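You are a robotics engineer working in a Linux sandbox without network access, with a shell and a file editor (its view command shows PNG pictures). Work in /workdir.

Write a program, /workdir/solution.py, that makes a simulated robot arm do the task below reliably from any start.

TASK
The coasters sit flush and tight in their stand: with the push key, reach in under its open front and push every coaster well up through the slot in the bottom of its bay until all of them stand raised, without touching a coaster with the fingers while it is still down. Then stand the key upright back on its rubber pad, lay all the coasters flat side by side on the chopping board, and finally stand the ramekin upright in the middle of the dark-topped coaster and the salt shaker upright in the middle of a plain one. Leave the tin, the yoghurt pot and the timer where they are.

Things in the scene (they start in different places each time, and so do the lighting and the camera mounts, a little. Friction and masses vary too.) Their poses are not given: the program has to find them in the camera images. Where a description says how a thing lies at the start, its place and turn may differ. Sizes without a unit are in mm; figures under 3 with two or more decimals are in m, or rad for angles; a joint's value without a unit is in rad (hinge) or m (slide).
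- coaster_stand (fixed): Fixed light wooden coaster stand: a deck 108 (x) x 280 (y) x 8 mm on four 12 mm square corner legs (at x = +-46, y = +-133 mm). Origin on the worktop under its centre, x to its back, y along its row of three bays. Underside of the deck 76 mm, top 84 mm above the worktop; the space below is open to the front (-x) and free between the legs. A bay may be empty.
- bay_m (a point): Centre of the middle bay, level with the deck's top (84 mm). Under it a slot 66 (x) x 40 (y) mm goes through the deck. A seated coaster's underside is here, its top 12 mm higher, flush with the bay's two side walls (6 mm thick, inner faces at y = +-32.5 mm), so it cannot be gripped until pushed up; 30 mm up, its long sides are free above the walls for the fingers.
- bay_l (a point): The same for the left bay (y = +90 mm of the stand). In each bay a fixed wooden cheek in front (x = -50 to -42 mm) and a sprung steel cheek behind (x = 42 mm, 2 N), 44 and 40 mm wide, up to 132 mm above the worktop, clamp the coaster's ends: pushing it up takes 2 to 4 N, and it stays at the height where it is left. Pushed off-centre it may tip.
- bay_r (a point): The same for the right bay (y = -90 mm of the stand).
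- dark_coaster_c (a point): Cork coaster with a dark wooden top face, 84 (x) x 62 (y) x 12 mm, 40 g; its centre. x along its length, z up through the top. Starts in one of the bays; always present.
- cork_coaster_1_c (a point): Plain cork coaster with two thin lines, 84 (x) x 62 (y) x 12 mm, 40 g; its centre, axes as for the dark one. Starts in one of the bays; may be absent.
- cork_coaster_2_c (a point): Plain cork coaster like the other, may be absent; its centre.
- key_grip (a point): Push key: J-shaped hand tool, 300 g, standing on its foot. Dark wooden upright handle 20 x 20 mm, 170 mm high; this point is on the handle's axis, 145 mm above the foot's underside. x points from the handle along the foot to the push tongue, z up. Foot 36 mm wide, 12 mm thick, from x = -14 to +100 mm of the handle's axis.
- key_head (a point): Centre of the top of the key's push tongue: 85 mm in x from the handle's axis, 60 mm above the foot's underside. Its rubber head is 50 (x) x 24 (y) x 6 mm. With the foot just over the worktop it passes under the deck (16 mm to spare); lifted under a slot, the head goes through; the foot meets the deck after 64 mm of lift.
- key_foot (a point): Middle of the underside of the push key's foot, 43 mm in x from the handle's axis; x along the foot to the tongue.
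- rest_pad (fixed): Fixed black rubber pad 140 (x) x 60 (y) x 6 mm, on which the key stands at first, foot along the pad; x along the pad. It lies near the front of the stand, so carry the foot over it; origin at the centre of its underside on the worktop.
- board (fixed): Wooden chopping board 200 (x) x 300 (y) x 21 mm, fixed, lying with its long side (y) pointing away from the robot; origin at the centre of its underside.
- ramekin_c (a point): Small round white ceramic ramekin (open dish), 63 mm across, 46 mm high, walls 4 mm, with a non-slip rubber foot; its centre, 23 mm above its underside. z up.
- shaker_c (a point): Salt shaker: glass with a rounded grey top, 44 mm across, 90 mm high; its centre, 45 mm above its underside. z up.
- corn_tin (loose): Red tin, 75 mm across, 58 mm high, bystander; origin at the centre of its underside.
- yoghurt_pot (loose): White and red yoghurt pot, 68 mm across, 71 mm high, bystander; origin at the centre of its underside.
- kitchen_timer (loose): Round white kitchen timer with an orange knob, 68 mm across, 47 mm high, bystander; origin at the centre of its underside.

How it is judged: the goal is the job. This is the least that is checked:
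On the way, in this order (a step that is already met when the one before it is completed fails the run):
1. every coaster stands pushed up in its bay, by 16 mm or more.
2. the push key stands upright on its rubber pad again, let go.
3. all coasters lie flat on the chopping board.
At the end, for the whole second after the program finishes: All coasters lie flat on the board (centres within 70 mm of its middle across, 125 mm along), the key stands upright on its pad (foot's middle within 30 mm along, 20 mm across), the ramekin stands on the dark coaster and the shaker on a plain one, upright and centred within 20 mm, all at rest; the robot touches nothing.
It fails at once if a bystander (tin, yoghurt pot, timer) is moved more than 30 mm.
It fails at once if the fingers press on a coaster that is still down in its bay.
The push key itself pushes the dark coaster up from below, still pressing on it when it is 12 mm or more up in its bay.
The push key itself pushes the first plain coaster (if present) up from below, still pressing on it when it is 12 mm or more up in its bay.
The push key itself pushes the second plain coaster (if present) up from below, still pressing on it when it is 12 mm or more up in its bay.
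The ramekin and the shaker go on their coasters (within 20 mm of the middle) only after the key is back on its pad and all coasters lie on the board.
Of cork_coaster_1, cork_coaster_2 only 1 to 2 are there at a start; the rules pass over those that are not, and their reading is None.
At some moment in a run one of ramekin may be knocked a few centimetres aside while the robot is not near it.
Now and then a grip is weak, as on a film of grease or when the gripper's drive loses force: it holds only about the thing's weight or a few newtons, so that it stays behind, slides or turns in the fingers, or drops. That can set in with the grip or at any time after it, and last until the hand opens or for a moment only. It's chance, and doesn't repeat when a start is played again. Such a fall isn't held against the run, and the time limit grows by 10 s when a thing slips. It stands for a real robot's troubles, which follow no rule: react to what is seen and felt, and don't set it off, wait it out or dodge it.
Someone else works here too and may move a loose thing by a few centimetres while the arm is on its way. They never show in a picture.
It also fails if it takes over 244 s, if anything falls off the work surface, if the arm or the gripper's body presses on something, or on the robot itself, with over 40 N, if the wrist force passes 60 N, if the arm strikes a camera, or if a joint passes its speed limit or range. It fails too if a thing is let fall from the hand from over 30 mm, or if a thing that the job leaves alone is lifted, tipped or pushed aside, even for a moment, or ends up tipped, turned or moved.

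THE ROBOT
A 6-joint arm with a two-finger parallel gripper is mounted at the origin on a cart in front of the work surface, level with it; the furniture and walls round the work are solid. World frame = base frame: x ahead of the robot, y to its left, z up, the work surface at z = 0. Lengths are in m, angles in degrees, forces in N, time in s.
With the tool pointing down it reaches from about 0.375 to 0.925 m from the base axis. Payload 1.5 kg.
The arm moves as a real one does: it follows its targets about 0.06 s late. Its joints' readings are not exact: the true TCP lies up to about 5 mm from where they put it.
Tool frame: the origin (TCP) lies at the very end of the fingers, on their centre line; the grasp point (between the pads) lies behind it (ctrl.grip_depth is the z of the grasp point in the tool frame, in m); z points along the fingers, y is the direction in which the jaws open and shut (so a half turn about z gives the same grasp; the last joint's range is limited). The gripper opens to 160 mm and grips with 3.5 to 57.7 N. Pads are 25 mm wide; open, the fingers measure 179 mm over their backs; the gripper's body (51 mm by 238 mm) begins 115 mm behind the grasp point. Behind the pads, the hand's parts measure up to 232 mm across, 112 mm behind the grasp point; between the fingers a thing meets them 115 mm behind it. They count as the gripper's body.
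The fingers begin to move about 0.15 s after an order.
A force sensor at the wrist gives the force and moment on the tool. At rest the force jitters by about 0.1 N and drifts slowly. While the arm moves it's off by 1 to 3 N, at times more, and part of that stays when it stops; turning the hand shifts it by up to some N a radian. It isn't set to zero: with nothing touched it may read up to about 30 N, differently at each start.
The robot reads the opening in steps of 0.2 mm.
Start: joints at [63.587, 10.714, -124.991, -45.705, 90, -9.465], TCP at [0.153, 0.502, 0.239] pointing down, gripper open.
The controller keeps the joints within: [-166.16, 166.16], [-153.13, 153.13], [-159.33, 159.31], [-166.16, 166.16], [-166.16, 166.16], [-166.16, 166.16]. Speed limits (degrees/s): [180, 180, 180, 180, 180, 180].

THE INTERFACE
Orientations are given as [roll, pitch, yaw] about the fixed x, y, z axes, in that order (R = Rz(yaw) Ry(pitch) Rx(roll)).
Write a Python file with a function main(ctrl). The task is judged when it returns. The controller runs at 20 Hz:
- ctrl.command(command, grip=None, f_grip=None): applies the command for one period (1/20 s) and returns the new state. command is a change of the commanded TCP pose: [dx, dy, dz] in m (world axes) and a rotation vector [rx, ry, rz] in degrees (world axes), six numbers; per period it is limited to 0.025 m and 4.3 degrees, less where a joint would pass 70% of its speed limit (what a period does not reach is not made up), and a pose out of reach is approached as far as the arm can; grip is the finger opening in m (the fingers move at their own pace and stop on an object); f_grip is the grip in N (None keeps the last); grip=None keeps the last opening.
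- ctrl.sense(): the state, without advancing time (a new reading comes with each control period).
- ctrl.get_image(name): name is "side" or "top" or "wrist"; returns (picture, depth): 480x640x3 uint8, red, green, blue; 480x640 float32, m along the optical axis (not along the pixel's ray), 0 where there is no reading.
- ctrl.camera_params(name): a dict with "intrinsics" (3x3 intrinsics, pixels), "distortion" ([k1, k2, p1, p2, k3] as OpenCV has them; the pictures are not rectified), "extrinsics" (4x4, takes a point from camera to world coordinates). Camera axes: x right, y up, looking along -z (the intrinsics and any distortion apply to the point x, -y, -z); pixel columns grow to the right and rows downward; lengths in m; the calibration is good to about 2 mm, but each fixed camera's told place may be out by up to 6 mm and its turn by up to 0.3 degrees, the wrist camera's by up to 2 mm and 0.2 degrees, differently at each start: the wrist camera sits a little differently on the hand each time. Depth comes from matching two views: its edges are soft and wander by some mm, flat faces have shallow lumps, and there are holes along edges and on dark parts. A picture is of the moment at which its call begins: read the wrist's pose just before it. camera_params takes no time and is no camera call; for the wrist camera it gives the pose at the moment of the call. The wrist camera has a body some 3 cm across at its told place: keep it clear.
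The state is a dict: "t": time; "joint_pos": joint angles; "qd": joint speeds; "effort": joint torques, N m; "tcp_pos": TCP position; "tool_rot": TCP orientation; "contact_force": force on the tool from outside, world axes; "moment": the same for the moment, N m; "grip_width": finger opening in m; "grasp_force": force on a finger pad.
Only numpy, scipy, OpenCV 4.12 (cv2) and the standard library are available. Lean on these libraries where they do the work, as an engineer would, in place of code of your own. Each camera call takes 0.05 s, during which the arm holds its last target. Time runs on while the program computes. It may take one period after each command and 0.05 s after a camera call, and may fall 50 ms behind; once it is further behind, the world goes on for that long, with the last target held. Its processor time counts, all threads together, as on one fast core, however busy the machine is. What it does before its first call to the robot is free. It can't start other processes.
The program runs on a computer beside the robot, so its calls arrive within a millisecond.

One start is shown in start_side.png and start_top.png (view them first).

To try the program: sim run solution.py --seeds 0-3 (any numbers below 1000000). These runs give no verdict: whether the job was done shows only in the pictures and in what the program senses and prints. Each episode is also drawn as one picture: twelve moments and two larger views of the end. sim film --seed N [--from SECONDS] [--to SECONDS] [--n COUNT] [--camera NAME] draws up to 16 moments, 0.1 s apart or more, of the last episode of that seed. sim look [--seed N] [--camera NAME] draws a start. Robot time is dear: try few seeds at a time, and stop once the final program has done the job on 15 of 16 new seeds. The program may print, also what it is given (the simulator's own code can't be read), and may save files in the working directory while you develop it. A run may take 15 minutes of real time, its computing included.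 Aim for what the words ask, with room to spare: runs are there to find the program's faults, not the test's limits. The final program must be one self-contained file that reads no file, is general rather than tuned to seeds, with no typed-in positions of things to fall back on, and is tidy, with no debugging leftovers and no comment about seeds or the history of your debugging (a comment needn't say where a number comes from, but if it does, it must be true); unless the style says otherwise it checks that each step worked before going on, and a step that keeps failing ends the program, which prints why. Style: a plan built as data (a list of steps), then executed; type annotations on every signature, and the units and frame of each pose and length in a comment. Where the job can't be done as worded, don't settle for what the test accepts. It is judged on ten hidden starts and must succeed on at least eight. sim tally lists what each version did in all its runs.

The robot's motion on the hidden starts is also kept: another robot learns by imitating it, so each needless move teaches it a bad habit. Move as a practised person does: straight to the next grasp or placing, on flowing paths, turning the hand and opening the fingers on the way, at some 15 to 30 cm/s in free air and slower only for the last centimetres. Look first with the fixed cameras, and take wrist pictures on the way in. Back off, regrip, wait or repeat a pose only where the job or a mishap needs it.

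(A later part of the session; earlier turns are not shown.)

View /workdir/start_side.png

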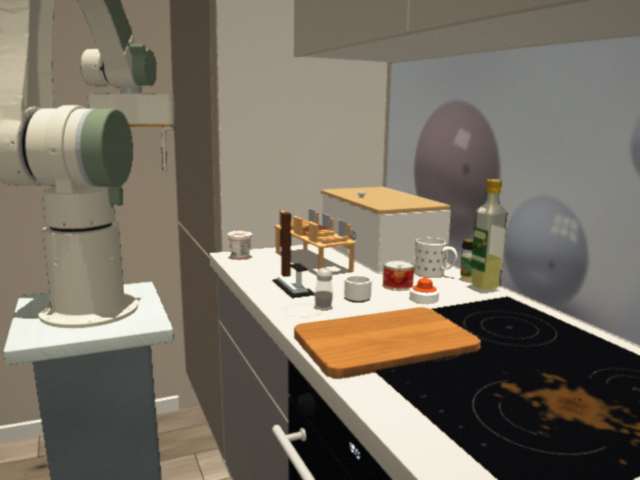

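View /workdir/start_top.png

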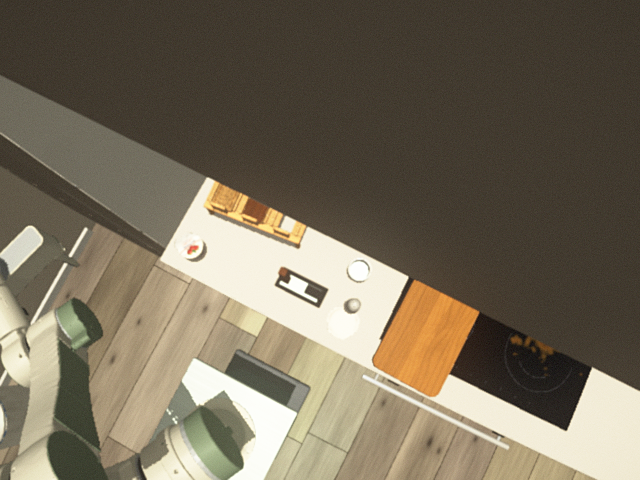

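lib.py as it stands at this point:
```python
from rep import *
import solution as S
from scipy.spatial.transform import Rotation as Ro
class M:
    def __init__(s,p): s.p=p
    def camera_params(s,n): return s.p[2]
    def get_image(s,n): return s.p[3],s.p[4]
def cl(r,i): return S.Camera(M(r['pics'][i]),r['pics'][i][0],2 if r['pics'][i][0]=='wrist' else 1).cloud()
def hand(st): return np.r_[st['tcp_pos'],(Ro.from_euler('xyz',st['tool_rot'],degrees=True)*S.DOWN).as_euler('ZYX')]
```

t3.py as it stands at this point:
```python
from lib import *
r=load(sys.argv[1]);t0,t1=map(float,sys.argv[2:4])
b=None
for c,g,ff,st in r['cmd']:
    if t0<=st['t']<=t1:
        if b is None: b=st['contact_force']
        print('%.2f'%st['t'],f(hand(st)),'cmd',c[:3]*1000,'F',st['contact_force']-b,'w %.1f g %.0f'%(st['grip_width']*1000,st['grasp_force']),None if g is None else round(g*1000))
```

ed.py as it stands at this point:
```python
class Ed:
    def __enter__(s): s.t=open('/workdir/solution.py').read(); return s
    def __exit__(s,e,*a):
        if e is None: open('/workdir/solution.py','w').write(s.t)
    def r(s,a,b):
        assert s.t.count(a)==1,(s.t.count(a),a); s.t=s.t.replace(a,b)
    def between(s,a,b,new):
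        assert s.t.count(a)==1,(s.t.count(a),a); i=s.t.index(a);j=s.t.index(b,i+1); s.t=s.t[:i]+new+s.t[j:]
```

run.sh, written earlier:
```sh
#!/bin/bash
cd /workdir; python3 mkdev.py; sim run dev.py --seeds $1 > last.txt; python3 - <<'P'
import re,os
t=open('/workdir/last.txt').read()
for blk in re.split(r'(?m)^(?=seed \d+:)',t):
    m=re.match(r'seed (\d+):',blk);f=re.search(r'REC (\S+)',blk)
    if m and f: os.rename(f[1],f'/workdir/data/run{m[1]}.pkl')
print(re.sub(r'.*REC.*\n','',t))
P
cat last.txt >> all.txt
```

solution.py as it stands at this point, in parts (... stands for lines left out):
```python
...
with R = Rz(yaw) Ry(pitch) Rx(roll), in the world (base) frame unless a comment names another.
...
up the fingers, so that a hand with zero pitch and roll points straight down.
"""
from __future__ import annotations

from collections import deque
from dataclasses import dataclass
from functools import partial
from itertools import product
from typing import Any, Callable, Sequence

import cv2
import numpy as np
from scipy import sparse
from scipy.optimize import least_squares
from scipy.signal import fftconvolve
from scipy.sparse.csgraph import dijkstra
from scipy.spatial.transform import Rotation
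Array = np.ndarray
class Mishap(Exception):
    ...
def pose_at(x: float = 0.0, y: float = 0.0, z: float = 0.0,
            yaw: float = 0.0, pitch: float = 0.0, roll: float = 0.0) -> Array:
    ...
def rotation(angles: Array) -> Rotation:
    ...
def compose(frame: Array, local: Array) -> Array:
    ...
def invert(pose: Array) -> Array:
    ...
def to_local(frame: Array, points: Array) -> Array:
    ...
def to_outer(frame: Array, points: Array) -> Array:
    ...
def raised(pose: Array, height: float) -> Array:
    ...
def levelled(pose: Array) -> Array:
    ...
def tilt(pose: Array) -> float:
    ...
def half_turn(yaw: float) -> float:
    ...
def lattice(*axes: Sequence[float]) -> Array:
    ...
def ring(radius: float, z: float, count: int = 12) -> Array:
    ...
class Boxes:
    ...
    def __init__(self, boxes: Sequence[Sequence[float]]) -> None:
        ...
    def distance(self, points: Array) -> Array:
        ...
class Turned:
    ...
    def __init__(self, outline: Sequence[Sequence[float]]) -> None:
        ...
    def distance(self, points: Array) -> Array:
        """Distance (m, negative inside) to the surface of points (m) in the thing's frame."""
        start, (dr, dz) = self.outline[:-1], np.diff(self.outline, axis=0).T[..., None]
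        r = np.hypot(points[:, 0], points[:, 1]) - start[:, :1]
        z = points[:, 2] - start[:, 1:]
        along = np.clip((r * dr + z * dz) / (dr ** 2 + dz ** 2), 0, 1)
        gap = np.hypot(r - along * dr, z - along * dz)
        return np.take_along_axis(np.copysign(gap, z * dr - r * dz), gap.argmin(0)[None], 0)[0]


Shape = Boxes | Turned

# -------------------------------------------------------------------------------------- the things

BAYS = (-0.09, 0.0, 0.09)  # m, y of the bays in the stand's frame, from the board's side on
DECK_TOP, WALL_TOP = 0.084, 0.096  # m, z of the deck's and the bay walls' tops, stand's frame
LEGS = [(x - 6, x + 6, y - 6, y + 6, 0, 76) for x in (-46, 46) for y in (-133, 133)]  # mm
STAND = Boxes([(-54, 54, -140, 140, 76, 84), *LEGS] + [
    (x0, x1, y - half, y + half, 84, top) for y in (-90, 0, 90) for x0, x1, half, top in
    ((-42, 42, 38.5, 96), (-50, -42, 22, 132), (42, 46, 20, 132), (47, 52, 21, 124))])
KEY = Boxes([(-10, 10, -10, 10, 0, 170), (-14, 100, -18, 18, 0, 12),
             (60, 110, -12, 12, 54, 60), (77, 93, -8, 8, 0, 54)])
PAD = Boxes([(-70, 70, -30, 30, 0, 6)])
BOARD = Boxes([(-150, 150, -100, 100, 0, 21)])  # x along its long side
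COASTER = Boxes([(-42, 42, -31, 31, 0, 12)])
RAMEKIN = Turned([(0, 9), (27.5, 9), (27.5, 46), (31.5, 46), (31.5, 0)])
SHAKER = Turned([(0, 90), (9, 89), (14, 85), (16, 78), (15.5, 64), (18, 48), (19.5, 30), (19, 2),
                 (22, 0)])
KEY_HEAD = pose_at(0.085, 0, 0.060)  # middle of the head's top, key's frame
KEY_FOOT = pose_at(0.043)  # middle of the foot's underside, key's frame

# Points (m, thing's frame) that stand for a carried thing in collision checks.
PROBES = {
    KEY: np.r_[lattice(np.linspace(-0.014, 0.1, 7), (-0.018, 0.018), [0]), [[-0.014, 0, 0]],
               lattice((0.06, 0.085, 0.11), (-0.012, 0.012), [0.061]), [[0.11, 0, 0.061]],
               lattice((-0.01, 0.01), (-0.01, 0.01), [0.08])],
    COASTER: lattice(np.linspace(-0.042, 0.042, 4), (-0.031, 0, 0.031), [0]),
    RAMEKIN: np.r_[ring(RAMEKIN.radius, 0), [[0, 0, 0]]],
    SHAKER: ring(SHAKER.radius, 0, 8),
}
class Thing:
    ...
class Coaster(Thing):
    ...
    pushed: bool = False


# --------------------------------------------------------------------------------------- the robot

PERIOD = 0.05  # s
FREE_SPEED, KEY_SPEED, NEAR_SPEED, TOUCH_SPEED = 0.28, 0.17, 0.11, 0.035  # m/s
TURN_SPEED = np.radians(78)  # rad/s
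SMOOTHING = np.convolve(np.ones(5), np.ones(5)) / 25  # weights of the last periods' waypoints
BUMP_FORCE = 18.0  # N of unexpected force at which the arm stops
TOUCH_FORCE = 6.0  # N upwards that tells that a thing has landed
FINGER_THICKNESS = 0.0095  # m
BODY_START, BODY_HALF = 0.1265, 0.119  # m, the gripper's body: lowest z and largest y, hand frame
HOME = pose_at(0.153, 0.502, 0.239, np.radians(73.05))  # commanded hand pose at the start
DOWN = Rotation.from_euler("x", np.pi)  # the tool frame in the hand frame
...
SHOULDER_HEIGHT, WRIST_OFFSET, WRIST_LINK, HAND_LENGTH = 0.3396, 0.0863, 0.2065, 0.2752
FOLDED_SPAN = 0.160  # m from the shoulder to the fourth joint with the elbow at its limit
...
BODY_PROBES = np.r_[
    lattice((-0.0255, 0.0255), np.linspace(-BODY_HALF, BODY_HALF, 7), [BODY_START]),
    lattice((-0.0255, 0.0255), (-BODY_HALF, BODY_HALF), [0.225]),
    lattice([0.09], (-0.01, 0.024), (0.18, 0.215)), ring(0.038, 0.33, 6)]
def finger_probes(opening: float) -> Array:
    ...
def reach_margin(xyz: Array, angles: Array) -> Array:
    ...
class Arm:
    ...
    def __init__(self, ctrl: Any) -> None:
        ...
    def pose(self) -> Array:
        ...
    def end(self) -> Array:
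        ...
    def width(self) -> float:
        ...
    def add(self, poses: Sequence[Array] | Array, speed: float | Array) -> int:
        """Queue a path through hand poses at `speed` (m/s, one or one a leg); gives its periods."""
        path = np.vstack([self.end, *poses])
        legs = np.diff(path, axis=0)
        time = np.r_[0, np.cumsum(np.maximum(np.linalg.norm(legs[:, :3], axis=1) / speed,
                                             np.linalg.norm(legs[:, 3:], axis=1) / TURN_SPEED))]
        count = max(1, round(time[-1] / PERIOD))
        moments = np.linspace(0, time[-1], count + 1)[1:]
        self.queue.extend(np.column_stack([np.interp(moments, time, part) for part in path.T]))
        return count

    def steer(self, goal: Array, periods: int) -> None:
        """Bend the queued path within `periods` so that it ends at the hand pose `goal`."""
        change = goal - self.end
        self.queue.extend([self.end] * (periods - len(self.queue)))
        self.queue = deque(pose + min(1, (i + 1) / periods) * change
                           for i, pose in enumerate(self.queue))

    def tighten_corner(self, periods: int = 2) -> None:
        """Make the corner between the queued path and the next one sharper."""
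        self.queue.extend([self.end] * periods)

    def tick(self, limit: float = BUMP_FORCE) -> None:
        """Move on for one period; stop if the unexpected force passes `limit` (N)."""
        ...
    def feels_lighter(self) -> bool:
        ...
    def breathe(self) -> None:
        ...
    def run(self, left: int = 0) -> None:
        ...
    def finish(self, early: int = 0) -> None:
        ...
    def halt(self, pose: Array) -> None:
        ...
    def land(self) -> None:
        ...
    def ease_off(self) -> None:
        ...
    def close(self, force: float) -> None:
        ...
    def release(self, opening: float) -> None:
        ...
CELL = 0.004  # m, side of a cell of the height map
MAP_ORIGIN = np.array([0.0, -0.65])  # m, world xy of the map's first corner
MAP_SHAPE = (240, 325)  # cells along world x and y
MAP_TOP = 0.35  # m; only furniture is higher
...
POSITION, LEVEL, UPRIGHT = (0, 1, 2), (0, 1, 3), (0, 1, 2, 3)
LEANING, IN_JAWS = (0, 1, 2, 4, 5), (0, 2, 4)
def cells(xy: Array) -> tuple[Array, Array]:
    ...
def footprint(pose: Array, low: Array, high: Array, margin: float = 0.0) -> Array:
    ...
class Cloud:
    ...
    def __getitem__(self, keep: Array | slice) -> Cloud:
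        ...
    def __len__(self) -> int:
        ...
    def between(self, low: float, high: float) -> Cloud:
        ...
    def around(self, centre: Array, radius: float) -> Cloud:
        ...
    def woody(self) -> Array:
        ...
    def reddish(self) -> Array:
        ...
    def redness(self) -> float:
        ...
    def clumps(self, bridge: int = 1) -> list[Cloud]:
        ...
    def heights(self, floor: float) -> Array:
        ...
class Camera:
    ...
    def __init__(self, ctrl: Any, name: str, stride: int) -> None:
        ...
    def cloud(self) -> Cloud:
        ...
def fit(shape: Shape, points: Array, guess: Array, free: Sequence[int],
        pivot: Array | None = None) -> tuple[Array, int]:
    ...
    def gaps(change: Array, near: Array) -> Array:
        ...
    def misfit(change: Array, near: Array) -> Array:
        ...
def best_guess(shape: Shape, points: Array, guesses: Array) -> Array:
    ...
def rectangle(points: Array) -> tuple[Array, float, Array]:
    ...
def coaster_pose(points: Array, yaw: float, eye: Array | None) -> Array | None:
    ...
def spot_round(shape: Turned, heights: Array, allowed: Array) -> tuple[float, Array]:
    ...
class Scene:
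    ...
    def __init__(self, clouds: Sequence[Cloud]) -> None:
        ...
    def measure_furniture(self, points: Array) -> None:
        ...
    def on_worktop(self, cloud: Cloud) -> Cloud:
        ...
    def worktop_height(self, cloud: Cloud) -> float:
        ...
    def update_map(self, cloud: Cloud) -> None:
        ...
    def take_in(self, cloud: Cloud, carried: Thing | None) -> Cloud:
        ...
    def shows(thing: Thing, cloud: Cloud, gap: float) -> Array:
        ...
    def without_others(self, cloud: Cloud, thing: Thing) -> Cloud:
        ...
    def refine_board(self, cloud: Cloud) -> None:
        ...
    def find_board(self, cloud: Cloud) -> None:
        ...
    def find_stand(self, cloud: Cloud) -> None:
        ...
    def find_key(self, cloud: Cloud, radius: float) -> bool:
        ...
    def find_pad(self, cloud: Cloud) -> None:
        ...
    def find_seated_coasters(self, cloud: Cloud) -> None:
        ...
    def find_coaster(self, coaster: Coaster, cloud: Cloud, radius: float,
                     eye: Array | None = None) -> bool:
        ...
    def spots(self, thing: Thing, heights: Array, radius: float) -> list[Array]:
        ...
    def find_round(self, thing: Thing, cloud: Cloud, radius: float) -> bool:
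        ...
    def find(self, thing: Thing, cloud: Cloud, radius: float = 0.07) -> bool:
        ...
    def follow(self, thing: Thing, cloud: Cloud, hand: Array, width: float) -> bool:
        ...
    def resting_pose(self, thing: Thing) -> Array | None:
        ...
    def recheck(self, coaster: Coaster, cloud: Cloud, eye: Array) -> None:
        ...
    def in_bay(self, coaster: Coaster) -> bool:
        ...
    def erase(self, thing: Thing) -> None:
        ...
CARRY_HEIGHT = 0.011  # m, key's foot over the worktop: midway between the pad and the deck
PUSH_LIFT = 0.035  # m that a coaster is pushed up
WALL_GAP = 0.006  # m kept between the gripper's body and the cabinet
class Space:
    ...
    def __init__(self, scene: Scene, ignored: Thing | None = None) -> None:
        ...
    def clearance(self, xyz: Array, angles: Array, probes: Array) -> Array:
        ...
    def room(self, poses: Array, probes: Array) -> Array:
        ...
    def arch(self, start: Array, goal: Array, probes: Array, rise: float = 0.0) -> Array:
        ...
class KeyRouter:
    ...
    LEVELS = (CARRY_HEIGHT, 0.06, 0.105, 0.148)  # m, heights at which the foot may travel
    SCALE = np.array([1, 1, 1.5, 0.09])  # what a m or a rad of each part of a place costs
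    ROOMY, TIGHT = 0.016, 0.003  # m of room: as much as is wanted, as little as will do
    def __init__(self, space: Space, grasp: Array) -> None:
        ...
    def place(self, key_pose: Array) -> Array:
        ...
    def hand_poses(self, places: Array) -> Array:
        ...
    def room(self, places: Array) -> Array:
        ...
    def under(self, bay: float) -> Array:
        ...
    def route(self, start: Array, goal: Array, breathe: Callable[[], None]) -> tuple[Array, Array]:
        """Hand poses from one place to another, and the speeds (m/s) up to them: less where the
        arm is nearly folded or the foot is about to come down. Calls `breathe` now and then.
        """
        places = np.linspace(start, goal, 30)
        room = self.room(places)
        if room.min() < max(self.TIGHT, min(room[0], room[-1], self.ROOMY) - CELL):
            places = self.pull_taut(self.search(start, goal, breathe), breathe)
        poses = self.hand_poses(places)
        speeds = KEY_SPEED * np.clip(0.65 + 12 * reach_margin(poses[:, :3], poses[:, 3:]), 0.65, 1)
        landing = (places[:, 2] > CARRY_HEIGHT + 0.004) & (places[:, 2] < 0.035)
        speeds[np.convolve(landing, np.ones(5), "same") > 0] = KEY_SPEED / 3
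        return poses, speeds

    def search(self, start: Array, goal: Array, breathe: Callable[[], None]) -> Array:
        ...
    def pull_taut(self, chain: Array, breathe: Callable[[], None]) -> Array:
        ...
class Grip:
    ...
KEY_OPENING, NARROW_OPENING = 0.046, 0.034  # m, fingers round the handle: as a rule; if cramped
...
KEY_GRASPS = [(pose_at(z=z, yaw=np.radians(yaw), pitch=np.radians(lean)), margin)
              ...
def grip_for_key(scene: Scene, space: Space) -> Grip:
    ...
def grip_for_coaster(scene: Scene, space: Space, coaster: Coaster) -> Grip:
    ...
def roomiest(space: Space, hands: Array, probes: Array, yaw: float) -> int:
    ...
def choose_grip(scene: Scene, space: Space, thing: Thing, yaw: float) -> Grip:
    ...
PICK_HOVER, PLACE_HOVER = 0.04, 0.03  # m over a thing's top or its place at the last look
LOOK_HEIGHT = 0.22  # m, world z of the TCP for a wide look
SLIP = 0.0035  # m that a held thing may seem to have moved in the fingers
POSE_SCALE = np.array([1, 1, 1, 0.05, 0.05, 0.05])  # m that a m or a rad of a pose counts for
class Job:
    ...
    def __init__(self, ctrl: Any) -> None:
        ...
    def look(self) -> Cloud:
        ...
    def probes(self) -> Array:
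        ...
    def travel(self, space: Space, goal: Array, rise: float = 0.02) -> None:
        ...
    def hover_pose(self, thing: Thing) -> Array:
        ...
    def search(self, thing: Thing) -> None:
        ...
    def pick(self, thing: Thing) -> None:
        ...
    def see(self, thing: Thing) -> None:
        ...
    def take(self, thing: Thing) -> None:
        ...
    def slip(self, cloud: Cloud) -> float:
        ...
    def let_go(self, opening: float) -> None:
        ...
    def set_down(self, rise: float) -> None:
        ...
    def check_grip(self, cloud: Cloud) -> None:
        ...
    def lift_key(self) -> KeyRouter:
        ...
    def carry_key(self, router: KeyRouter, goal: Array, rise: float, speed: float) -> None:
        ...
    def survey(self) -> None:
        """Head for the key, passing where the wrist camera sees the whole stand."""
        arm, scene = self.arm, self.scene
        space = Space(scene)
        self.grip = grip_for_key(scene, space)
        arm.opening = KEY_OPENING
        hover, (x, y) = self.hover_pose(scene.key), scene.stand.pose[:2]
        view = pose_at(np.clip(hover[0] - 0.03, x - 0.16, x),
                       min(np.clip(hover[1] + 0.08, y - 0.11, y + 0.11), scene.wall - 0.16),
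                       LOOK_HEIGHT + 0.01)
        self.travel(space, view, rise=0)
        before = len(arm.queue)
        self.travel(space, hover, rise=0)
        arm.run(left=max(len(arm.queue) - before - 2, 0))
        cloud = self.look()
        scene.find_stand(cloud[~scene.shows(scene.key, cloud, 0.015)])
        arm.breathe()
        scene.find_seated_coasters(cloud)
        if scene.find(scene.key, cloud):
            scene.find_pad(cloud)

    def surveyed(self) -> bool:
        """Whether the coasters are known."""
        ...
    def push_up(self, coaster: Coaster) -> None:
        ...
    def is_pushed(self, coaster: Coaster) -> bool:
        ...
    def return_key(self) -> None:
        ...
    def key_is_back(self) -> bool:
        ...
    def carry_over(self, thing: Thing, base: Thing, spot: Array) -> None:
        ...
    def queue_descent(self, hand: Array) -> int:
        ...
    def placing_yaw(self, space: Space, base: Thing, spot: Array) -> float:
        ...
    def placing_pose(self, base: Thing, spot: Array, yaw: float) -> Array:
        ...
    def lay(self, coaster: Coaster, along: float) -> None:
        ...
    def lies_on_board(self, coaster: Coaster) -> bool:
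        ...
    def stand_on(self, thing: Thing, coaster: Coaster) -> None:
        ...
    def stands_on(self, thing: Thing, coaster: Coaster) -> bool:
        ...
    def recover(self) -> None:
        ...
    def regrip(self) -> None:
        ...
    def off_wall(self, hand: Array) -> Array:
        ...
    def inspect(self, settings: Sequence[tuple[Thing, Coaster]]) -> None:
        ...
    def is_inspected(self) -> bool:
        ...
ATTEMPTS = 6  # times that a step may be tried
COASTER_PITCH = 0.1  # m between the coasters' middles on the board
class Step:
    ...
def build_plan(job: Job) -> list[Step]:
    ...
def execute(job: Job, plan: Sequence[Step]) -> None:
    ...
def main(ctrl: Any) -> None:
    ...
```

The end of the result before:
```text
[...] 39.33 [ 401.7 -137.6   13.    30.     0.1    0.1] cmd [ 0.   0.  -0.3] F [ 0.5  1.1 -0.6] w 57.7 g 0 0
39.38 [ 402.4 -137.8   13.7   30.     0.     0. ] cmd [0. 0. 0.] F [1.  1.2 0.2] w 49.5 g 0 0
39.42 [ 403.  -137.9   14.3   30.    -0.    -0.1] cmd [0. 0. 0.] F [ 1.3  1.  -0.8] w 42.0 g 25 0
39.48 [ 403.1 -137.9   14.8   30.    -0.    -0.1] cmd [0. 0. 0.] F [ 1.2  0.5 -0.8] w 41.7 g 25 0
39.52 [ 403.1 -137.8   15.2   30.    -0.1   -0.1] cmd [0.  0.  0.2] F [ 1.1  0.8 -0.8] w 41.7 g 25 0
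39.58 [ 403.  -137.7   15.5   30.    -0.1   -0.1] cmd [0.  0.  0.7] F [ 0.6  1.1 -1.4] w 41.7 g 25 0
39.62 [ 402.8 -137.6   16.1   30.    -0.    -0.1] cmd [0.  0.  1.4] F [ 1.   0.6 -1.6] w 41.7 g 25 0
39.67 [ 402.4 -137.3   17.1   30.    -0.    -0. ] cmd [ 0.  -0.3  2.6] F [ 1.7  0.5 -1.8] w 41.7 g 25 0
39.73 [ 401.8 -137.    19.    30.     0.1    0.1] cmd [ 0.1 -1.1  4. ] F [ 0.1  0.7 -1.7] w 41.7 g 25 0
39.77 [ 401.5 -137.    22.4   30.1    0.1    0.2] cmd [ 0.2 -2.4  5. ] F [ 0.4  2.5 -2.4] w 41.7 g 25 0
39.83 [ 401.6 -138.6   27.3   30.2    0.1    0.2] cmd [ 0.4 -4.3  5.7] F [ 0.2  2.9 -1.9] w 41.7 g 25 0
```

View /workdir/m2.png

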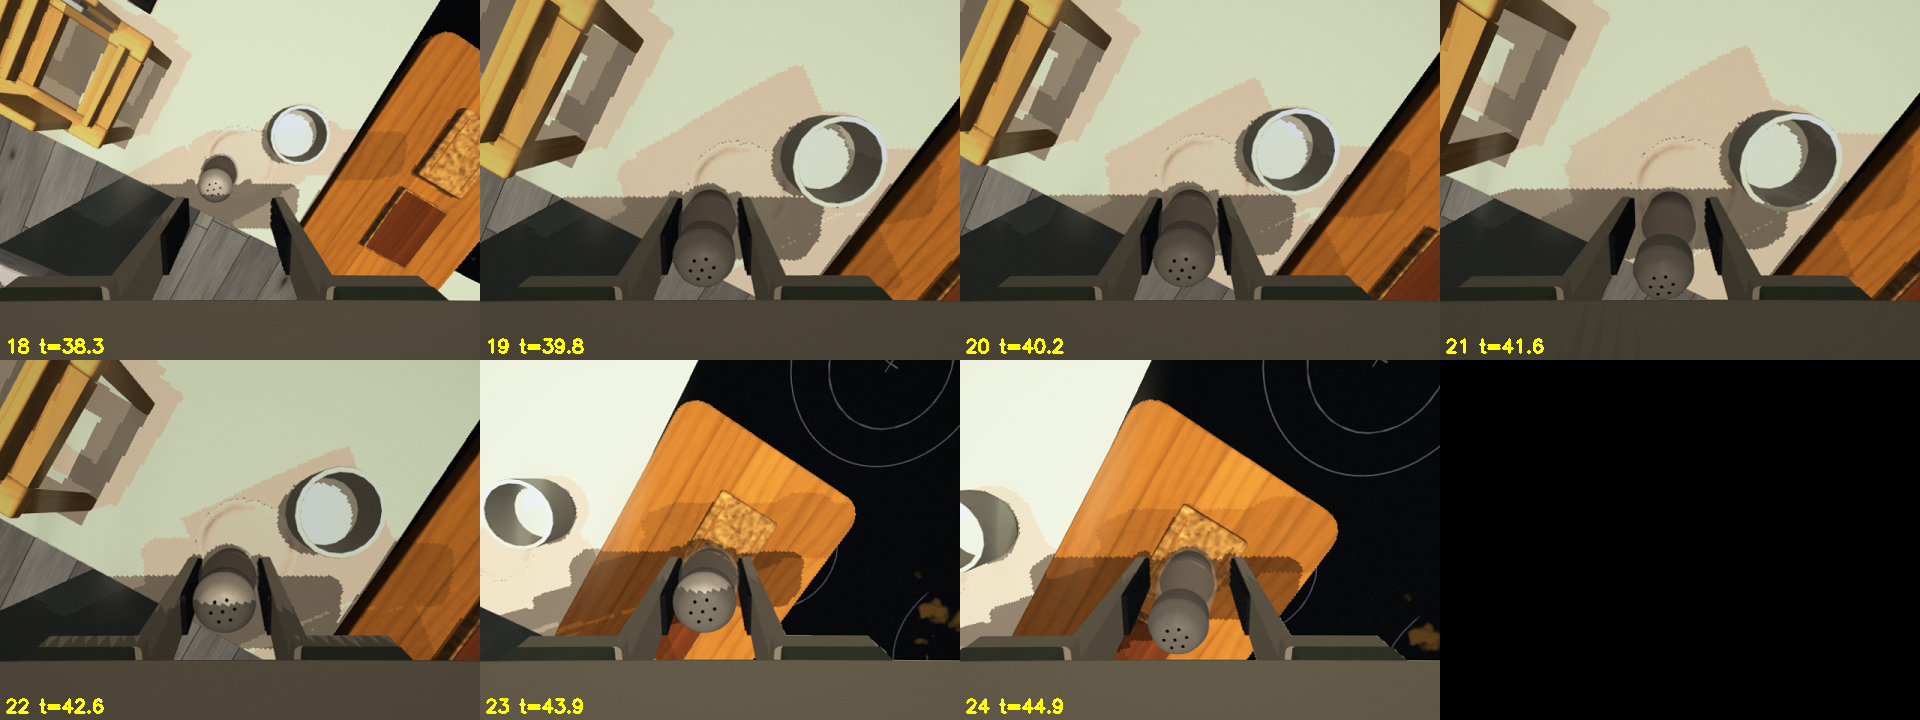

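```bash
cd /workdir && cat > t6.py <<'E'
from lib import *
rows=[]
for seed,idx in (('36',(18,21,24)),('8',(24,27,30)),('32',(25,28,31)),('4',(25,26,28))):
    r=load(seed)
    for i in idx:
        ev=[e for e in r['ev'] if e[2]==i and e[3]=='shaker']
        if not ev: continue
        p=S.levelled(ev[0][4] if ev[0][1]=='follow' else ev[0][5]);h=hand(r['pics'][i][1]);p[3]=h[3]
        c=cl(r,i);P=S.to_local(p,c.points);k=(abs(P[:,0])<.035)&(abs(P[:,1])<.008)&(P[:,2]<.1);w=c.woody()[k];P=P[k]
        im=np.full((500,320,3),255,np.uint8)
        o=S.SHAKER.outline
        for s in (1,-1): cv2.polylines(im,[np.c_[160+s*o[:,0]*4500,470-o[:,1]*4500].astype(np.int32)],False,(0,200,0))
        for q,ww in zip(P,w): cv2.circle(im,(int(160+q[0]*4500),int(470-q[2]*4500)),1,(0,0,255) if ww else (255,0,0))
        cv2.putText(im,f'{seed} {i} {ev[0][1]}',(5,20),0,.7,(0,0,0),2);rows.append(im)
while len(rows)%6: rows.append(rows[0]*0)
cv2.imwrite('m.png',np.vstack([np.hstack(rows[i:i+6]) for i in range(0,len(rows),6)]))
E
python3 t6.py
```

View /workdir/m.png

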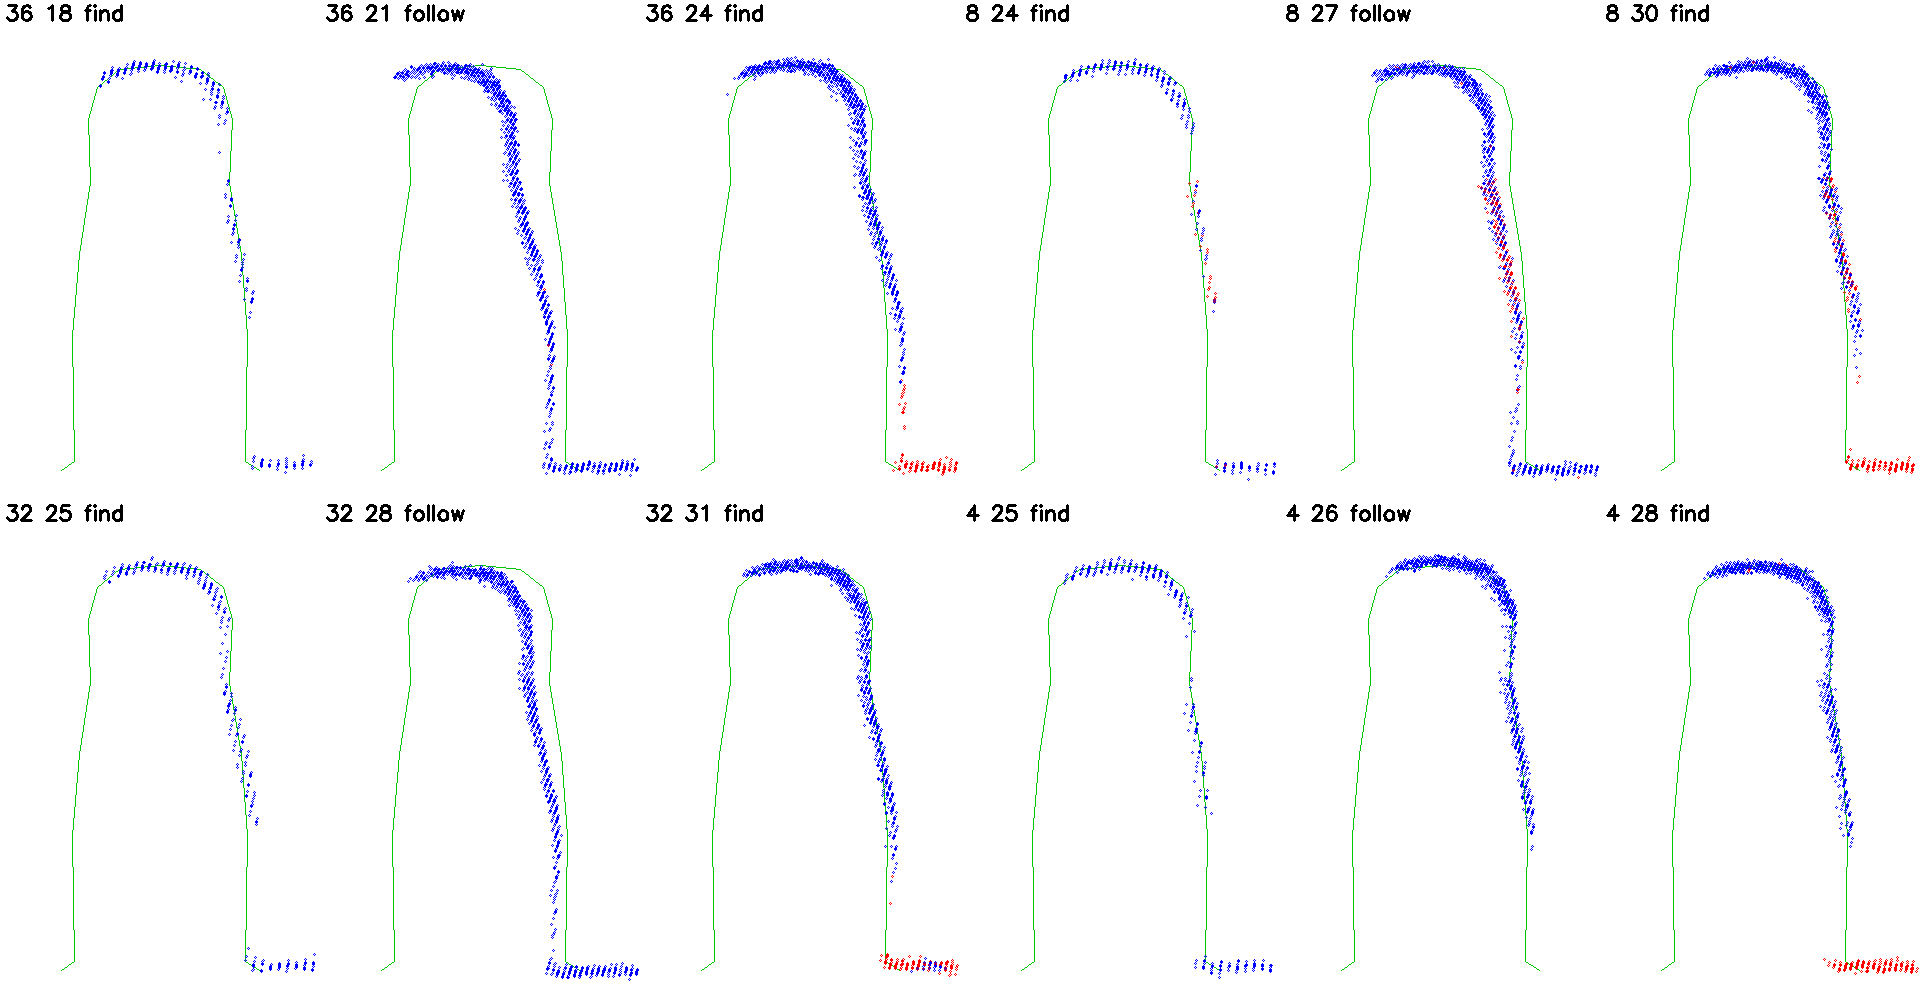

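```bash
cd /workdir && cat > t7.py <<'E'
from lib import *
from scipy.optimize import least_squares
sets=[]
for seed,idx in (('36',(21,24)),('8',(27,30)),('32',(28,31)),('4',(28,33))):
    r=load(seed)
    for i in idx:
        ev=[e for e in r['ev'] if e[2]==i and e[3]=='shaker']
        p=S.levelled(ev[0][5]);c=cl(r,i);P=c.points-p[:3];h=hand(r['pics'][i][1]);w=r['pics'][i][1]['grip_width']
        k=(np.hypot(P[:,0],P[:,1])<.028)&(P[:,2]<.1)&(P[:,2]>.005)&(abs(S.to_local(h,c.points)[:,1])<w/2-.005);sets.append(P[k][::4])
zs=[89,86,80,68,58,45,33,20,2]
def res(v):
    T=S.Turned([(0,90),*zip(v[:9],zs),(22,0)])
    return np.concatenate([T.distance(P-v[9+3*i:12+3*i]/1000)*1000 for i,P in enumerate(sets)]+[[10*(v[7]-21.5)]])
v=least_squares(res,np.r_[7,11,13,13.5,15.5,18.5,20.8,21.5,21,np.zeros(3*len(sets))],loss='soft_l1',f_scale=1,diff_step=None,x_scale=1).x
print(v[:9],v[9:].reshape(-1,3),np.std(res(v)))
E
python3 t7.py; python3 rep.py 30 0 25 >/dev/null
```

View /workdir/m.png

View /workdir/pics/film_64_30.png

```text
[ 8.9 12.6 16.3 16.2 17.6 20.5 23.1 23.2 23.9] [[-6.7 -3.  -0.4]
 [-1.4 -0.4  0.2]
 [-5.2  0.5  0. ]
 [-1.2  0.1  0.2]
 [-3.1  4.2  0.1]
 [-0.8  1.4  0.2]
 [-1.3 -0.2  0.3]
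 [ 0.1 -0.   0.1]] 0.721384777954065
```

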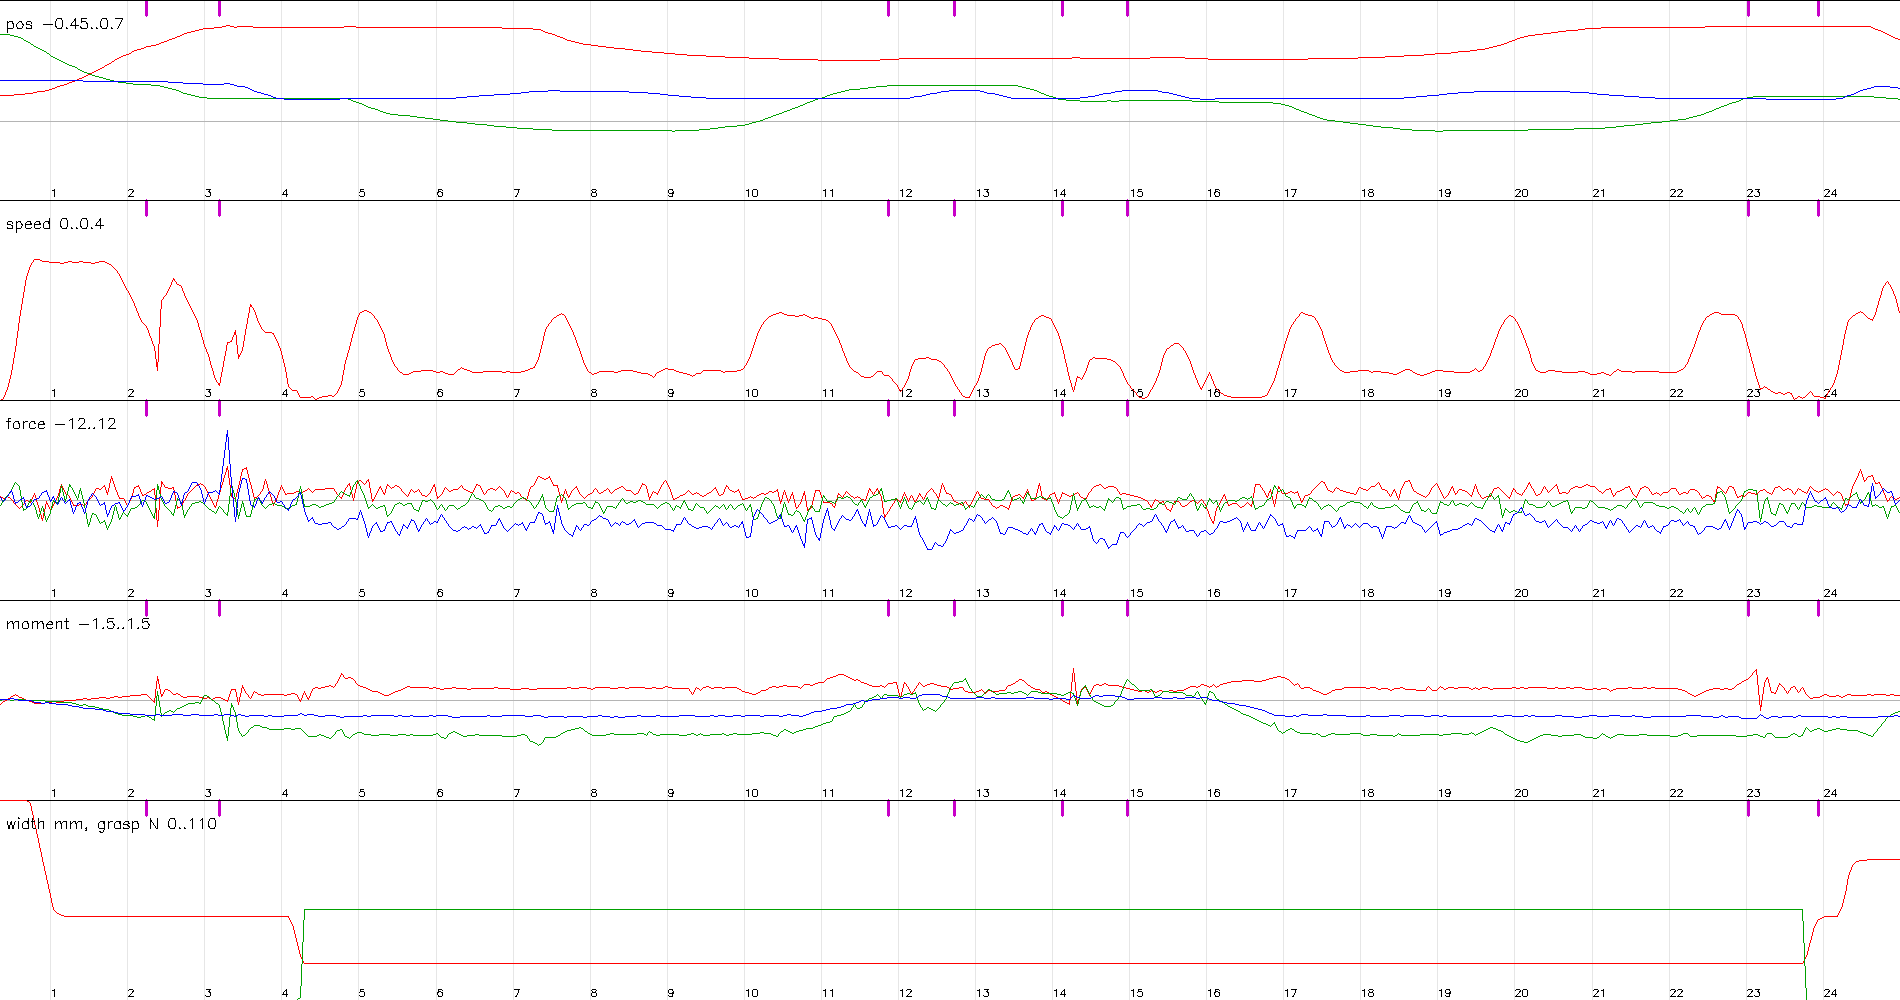

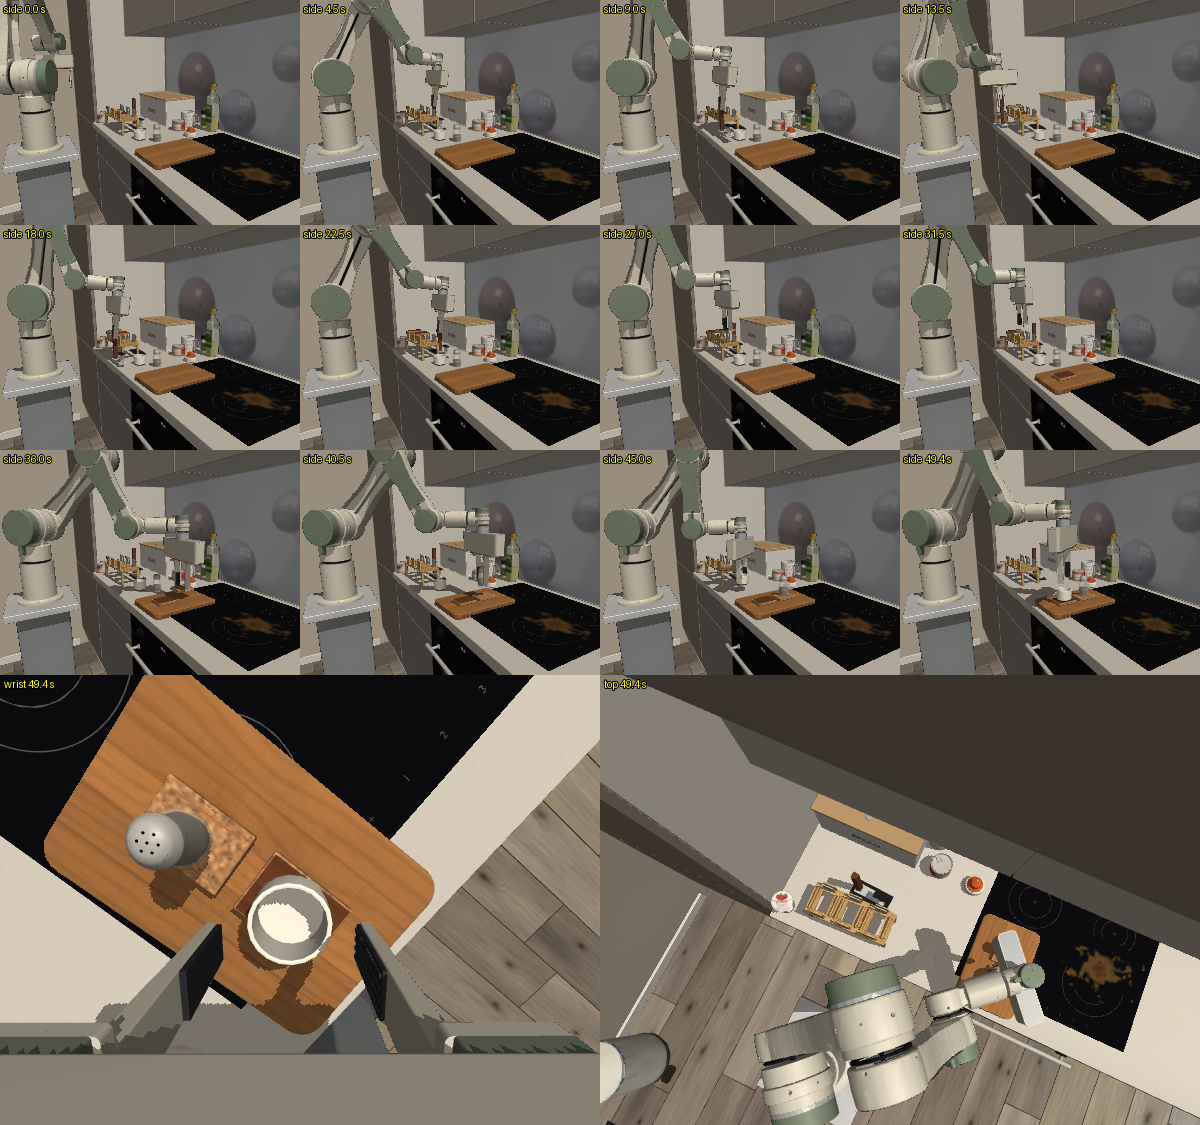

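```bash
cd /workdir && python3 rep.py 30 0 5 | cut -c1-150; python3 t3.py 30 2.7 4.2
```

```text
  2.39 find    pic2   key                      [545.5 133.7   2.8 -87.3   0.    0. ] d [-0.6  4.5 -4.8  1.   0.   0. ] True 38ms
  3.29 find    pic3   key                      [544.2 135.1   3.4 -88.4   0.    0. ] d [-1.3  1.4  0.6 -1.1  0.   0. ] True 49ms
2.74 [505.7 163.4 222.5   0.9  -6.9  -0. ] cmd [ 7.2 -6.1 -0.9] F [0. 0. 0.] w 46.1 g 0 46
2.79 [512.9 157.2 221.3   1.1  -7.8  -0. ] cmd [ 6.6 -5.5 -0.9] F [0.8 0.9 0.3] w 46.1 g 0 46
2.84 [519.7 151.4 220.3   1.2  -8.6  -0. ] cmd [ 6.  -5.1 -0.8] F [1.3 1.6 1.3] w 46.1 g 0 46
2.89 [525.8 146.1 219.5   1.3  -9.3  -0.1] cmd [ 5.3 -4.5 -0.7] F [1.9 1.7 1.3] w 46.1 g 0 46
2.94 [530.6 141.5 218.1   1.4  -9.8  -0.1] cmd [ 4.6 -3.7 -0.6] F [2.  1.9 0.6] w 46.1 g 0 46
2.99 [533.7 137.5 215.9   1.5  -9.7  -0.1] cmd [ 3.7 -2.9 -0.6] F [ 1.7  1.5 -1.3] w 46.1 g 0 46
3.04 [536.6 134.5 214.2   1.6  -9.1  -0.1] cmd [ 2.8 -2.  -0.5] F [0.9 1.1 0.1] w 46.1 g 0 46
3.09 [539.  132.4 213.2   1.7  -7.8  -0.1] cmd [ 1.8 -1.  -0.6] F [0.2 0.8 0.1] w 46.1 g 0 46
3.14 [540.4 131.3 212.1   1.9  -5.7  -0.1] cmd [ 1.  -0.2 -1. ] F [-0.8  0.5  0.4] w 46.1 g 0 46
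3.19 [541.8 131.1 212.    2.1  -3.1  -0.1] cmd [ 0.4  0.3 -1.7] F [ 0.9  1.3 -0.2] w 46.1 g 0 46
3.29 [551.3 131.6 218.5   2.2  -0.8  -0. ] cmd [ 0.1  0.5 -2.5] F [4.1 0.2 7.6] w 46.1 g 0 46
3.34 [547.1 133.  214.6   2.5   1.7  -0. ] cmd [-0.1  0.6 -3.6] F [0.5 3.9 1.2] w 46.1 g 0 46
3.39 [544.4 133.  208.3   2.5   4.6   0. ] cmd [-0.1  0.4 -4.8] F [ 0.2  2.3 -3.4] w 46.1 g 0 46
3.44 [547.3 132.3 205.4   2.5   6.   -0.1] cmd [-0.1  0.3 -5.7] F [ 1.6 -0.1 -0.1] w 46.1 g 0 46
3.49 [550.2 134.  201.6   2.5   6.6   0. ] cmd [-0.2  0.3 -6.4] F [3.7 2.  1.8] w 46.1 g 0 46
3.54 [549.3 133.8 194.3   2.4   7.3  -0. ] cmd [-0.2  0.3 -6.8] F [4.  0.1 1.6] w 46.1 g 0 46
3.59 [546.5 133.3 185.1   2.2   7.9  -0.1] cmd [-0.2  0.2 -7. ] F [ 2.1  0.1 -1.3] w 46.1 g 0 46
3.64 [544.1 133.9 176.5   2.    8.2  -0. ] cmd [-0.2  0.2 -7. ] F [ 0.3  2.1 -1.7] w 46.1 g 0 46
3.69 [542.9 134.  168.8   1.9   8.3  -0. ] cmd [-0.2  0.2 -7. ] F [ 0.6  2.4 -0.5] w 46.1 g 0 46
3.74 [542.6 134.1 161.8   1.7   8.3  -0. ] cmd [-0.1  0.1 -7. ] F [ 1.3  1.5 -1.2] w 46.1 g 0 46
3.79 [542.8 134.3 155.    1.6   8.2  -0. ] cmd [-0.1  0.1 -6.8] F [ 2.6  1.  -0.4] w 46.1 g 0 46
3.84 [542.8 134.3 148.2   1.6   8.2  -0. ] cmd [-0.   0.  -6.2] F [1.  1.5 0.2] w 46.1 g 0 46
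3.89 [542.5 134.3 141.6   1.5   8.3  -0. ] cmd [ 0.   0.  -5.4] F [-0.6  1.6 -0.3] w 46.1 g 0 46
3.94 [542.2 134.2 135.7   1.5   8.4  -0. ] cmd [ 0.   0.  -4.2] F [ 0.5  1.4 -1.1] w 46.1 g 0 46
3.99 [541.9 134.3 131.    1.5   8.4  -0. ] cmd [ 0.   0.  -2.8] F [ 1.9  1.4 -1. ] w 46.1 g 0 0
4.04 [541.9 134.2 127.9   1.5   8.4  -0. ] cmd [ 0.   0.  -1.7] F [ 0.8  1.1 -1.7] w 46.1 g 0 0
4.09 [542.5 134.5 126.7   1.6   8.3  -0. ] cmd [ 0.   0.  -0.8] F [ 0.9  1.1 -2. ] w 46.1 g 0 0
4.14 [543.3 134.8 126.8   1.6   8.2  -0. ] cmd [ 0.   0.  -0.3] F [ 0.8  1.4 -0.9] w 41.5 g 0 0
4.19 [544.  134.9 127.4   1.6   8.1  -0. ] cmd [0. 0. 0.] F [ 1.1  1.5 -0.5] w 33.5 g 0 0
```

```bash
cd /workdir && python3 - <<'E'
import sys;sys.path.insert(0,'/workdir')
from ed import Ed
with Ed() as e:
    e.between("SHAKER = Turned(","KEY_HEAD =",'''SHAKER = Turned([(0, 90), (8, 89), (11.5, 86), (15, 80), (15, 68), (16.5, 58), (22, 33), (22, 0)])
''')
    e.r('''TURN_SPEED = np.radians(78)  # rad/s
''','''TURN_SPEEDS = np.radians([78, 35, 35])  # rad/s in yaw, pitch and roll
''')
    e.r("np.linalg.norm(legs[:, 3:], axis=1) / TURN_SPEED))]","np.linalg.norm(legs[:, 3:] / TURN_SPEEDS, axis=1)))]")
    e.r('''    def tighten_corner(''','''    def cut_short(self, periods: int) -> None:
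        """Keep only the next `periods` of the queued path."""
        self.queue = deque(islice(self.queue, periods))

    def tighten_corner(''')
    e.r("from itertools import product","from itertools import islice, product")
    e.r('''        if scene.find(scene.key, cloud):
            scene.find_pad(cloud)

''','''        if scene.find(scene.key, cloud):
            scene.find_pad(cloud)
        arm.cut_short(2)

''')
    e.r('''        landing = (places[:, 2] > CARRY_HEIGHT + 0.004) & (places[:, 2] < 0.035)
        speeds[np.convolve(landing, np.ones(5), "same") > 0] = KEY_SPEED / 3
        return poses, speeds
''','''        legs = np.diff(poses[:, :3], axis=0, prepend=poses[:1, :3])  # m
        sinking = np.maximum(-legs[:, 2], 1e-6) / (np.linalg.norm(legs, axis=1) + 1e-6)
        return poses, np.minimum(speeds, (TOUCH_SPEED + 2 * places[:, 2]) / sinking)
''')
E
./run.sh 30,22,3,7
```

```text
seed 30: ran (44.39 s, 0.49 s of it while the program computed)
  peaks (forces smoothed over 0.04 s; joint_speed as a share of its limit): {'wrist_N': 9.62, 'joint_speed': 0.41}
  printed:
       0.0 s  survey the stand on the way to the key
       2.4 s  push up the plain coaster from bay 3
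      10.2 s  push up the dark coaster
      12.5 s  stand the key on its pad
      18.8 s  lay the dark coaster on the board
      24.3 s  lay the plain coaster from bay 3 on the board
      31.8 s  stand the shaker on the plain coaster from bay 3
      36.6 s  stand the ramekin on the dark coaster
      42.1 s  inspect the result
      42.8 s  done
seed 22: ran (43.86 s, 0.76 s of it while the program computed)
  peaks (forces smoothed over 0.04 s; joint_speed as a share of its limit): {'wrist_N': 7.26, 'joint_speed': 0.5}
  printed:
       0.0 s  survey the stand on the way to the key
       2.5 s  push up the dark coaster
       5.5 s  mishap: the key has slipped in the fingers
       7.2 s  push up the dark coaster
       9.2 s  push up the plain coaster from bay 1
      11.4 s  stand the key on its pad
      14.5 s  lay the plain coaster from bay 1 on the board
      17.2 s  mishap: the thing left the fingers
      17.4 s  lay the plain coaster from bay 1 on the board
      22.4 s  lay the dark coaster on the board
      28.5 s  stand the shaker on the plain coaster from bay 1
      31.2 s  mishap: the shaker has slipped in the fingers
      33.8 s  stand the shaker on the plain coaster from bay 1
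      36.1 s  stand the ramekin on the dark coaster
      41.2 s  inspect the result
      42.0 s  done
seed 3: ran (48.41 s, 0.71 s of it while the program computed)
  peaks (forces smoothed over 0.04 s; joint_speed as a share of its limit): {'wrist_N': 7.35, 'joint_speed': 0.47}; upsets: ['ramekin was moved 25 mm at 3.2 s', 'ramekin knocked at 39.6 s']
  printed:
       0.0 s  survey the stand on the way to the key
       2.6 s  push up the plain coaster from bay 3
       6.7 s  push up the plain coaster from bay 2
       9.0 s  push up the dark coaster
      11.2 s  stand the key on its pad
      14.5 s  lay the dark coaster on the board
      19.5 s  lay the plain coaster from bay 2 on the board
      25.6 s  lay the plain coaster from bay 3 on the board
      32.5 s  stand the shaker on the plain coaster from bay 2
      35.3 s  mishap: the shaker has slipped in the fingers
      38.4 s  stand the shaker on the plain coaster from bay 2
      40.8 s  stand the ramekin on the dark coaster
      45.8 s  inspect the result
      46.5 s  done
seed 7: ran (48.18 s, 0.53 s of it while the program computed)
  peaks (forces smoothed over 0.04 s; joint_speed as a share of its limit): {'wrist_N': 7.64, 'joint_speed': 0.53}; upsets: ['ramekin knocked at 11.9 s']
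  printed:
       0.0 s  survey the stand on the way to the key
       2.3 s  push up the dark coaster
       6.3 s  push up the plain coaster from bay 2
       8.6 s  push up the plain coaster from bay 1
      10.8 s  stand the key on its pad
      14.5 s  lay the plain coaster from bay 1 on the board
      20.0 s  lay the plain coaster from bay 2 on the board
      27.1 s  lay the dark coaster on the board
      35.1 s  stand the shaker on the plain coaster from bay 1
      40.7 s  stand the ramekin on the dark coaster
      45.7 s  inspect the result
      46.5 s  done
seed 3 drawn, picture: /workdir/pics/film_68_3.png
seed 7 drawn, picture: /workdir/pics/film_68_7.png
seed 22 drawn, picture: /workdir/pics/film_68_22.png
seed 30 drawn, picture: /workdir/pics/film_68_30.png
4 run
```

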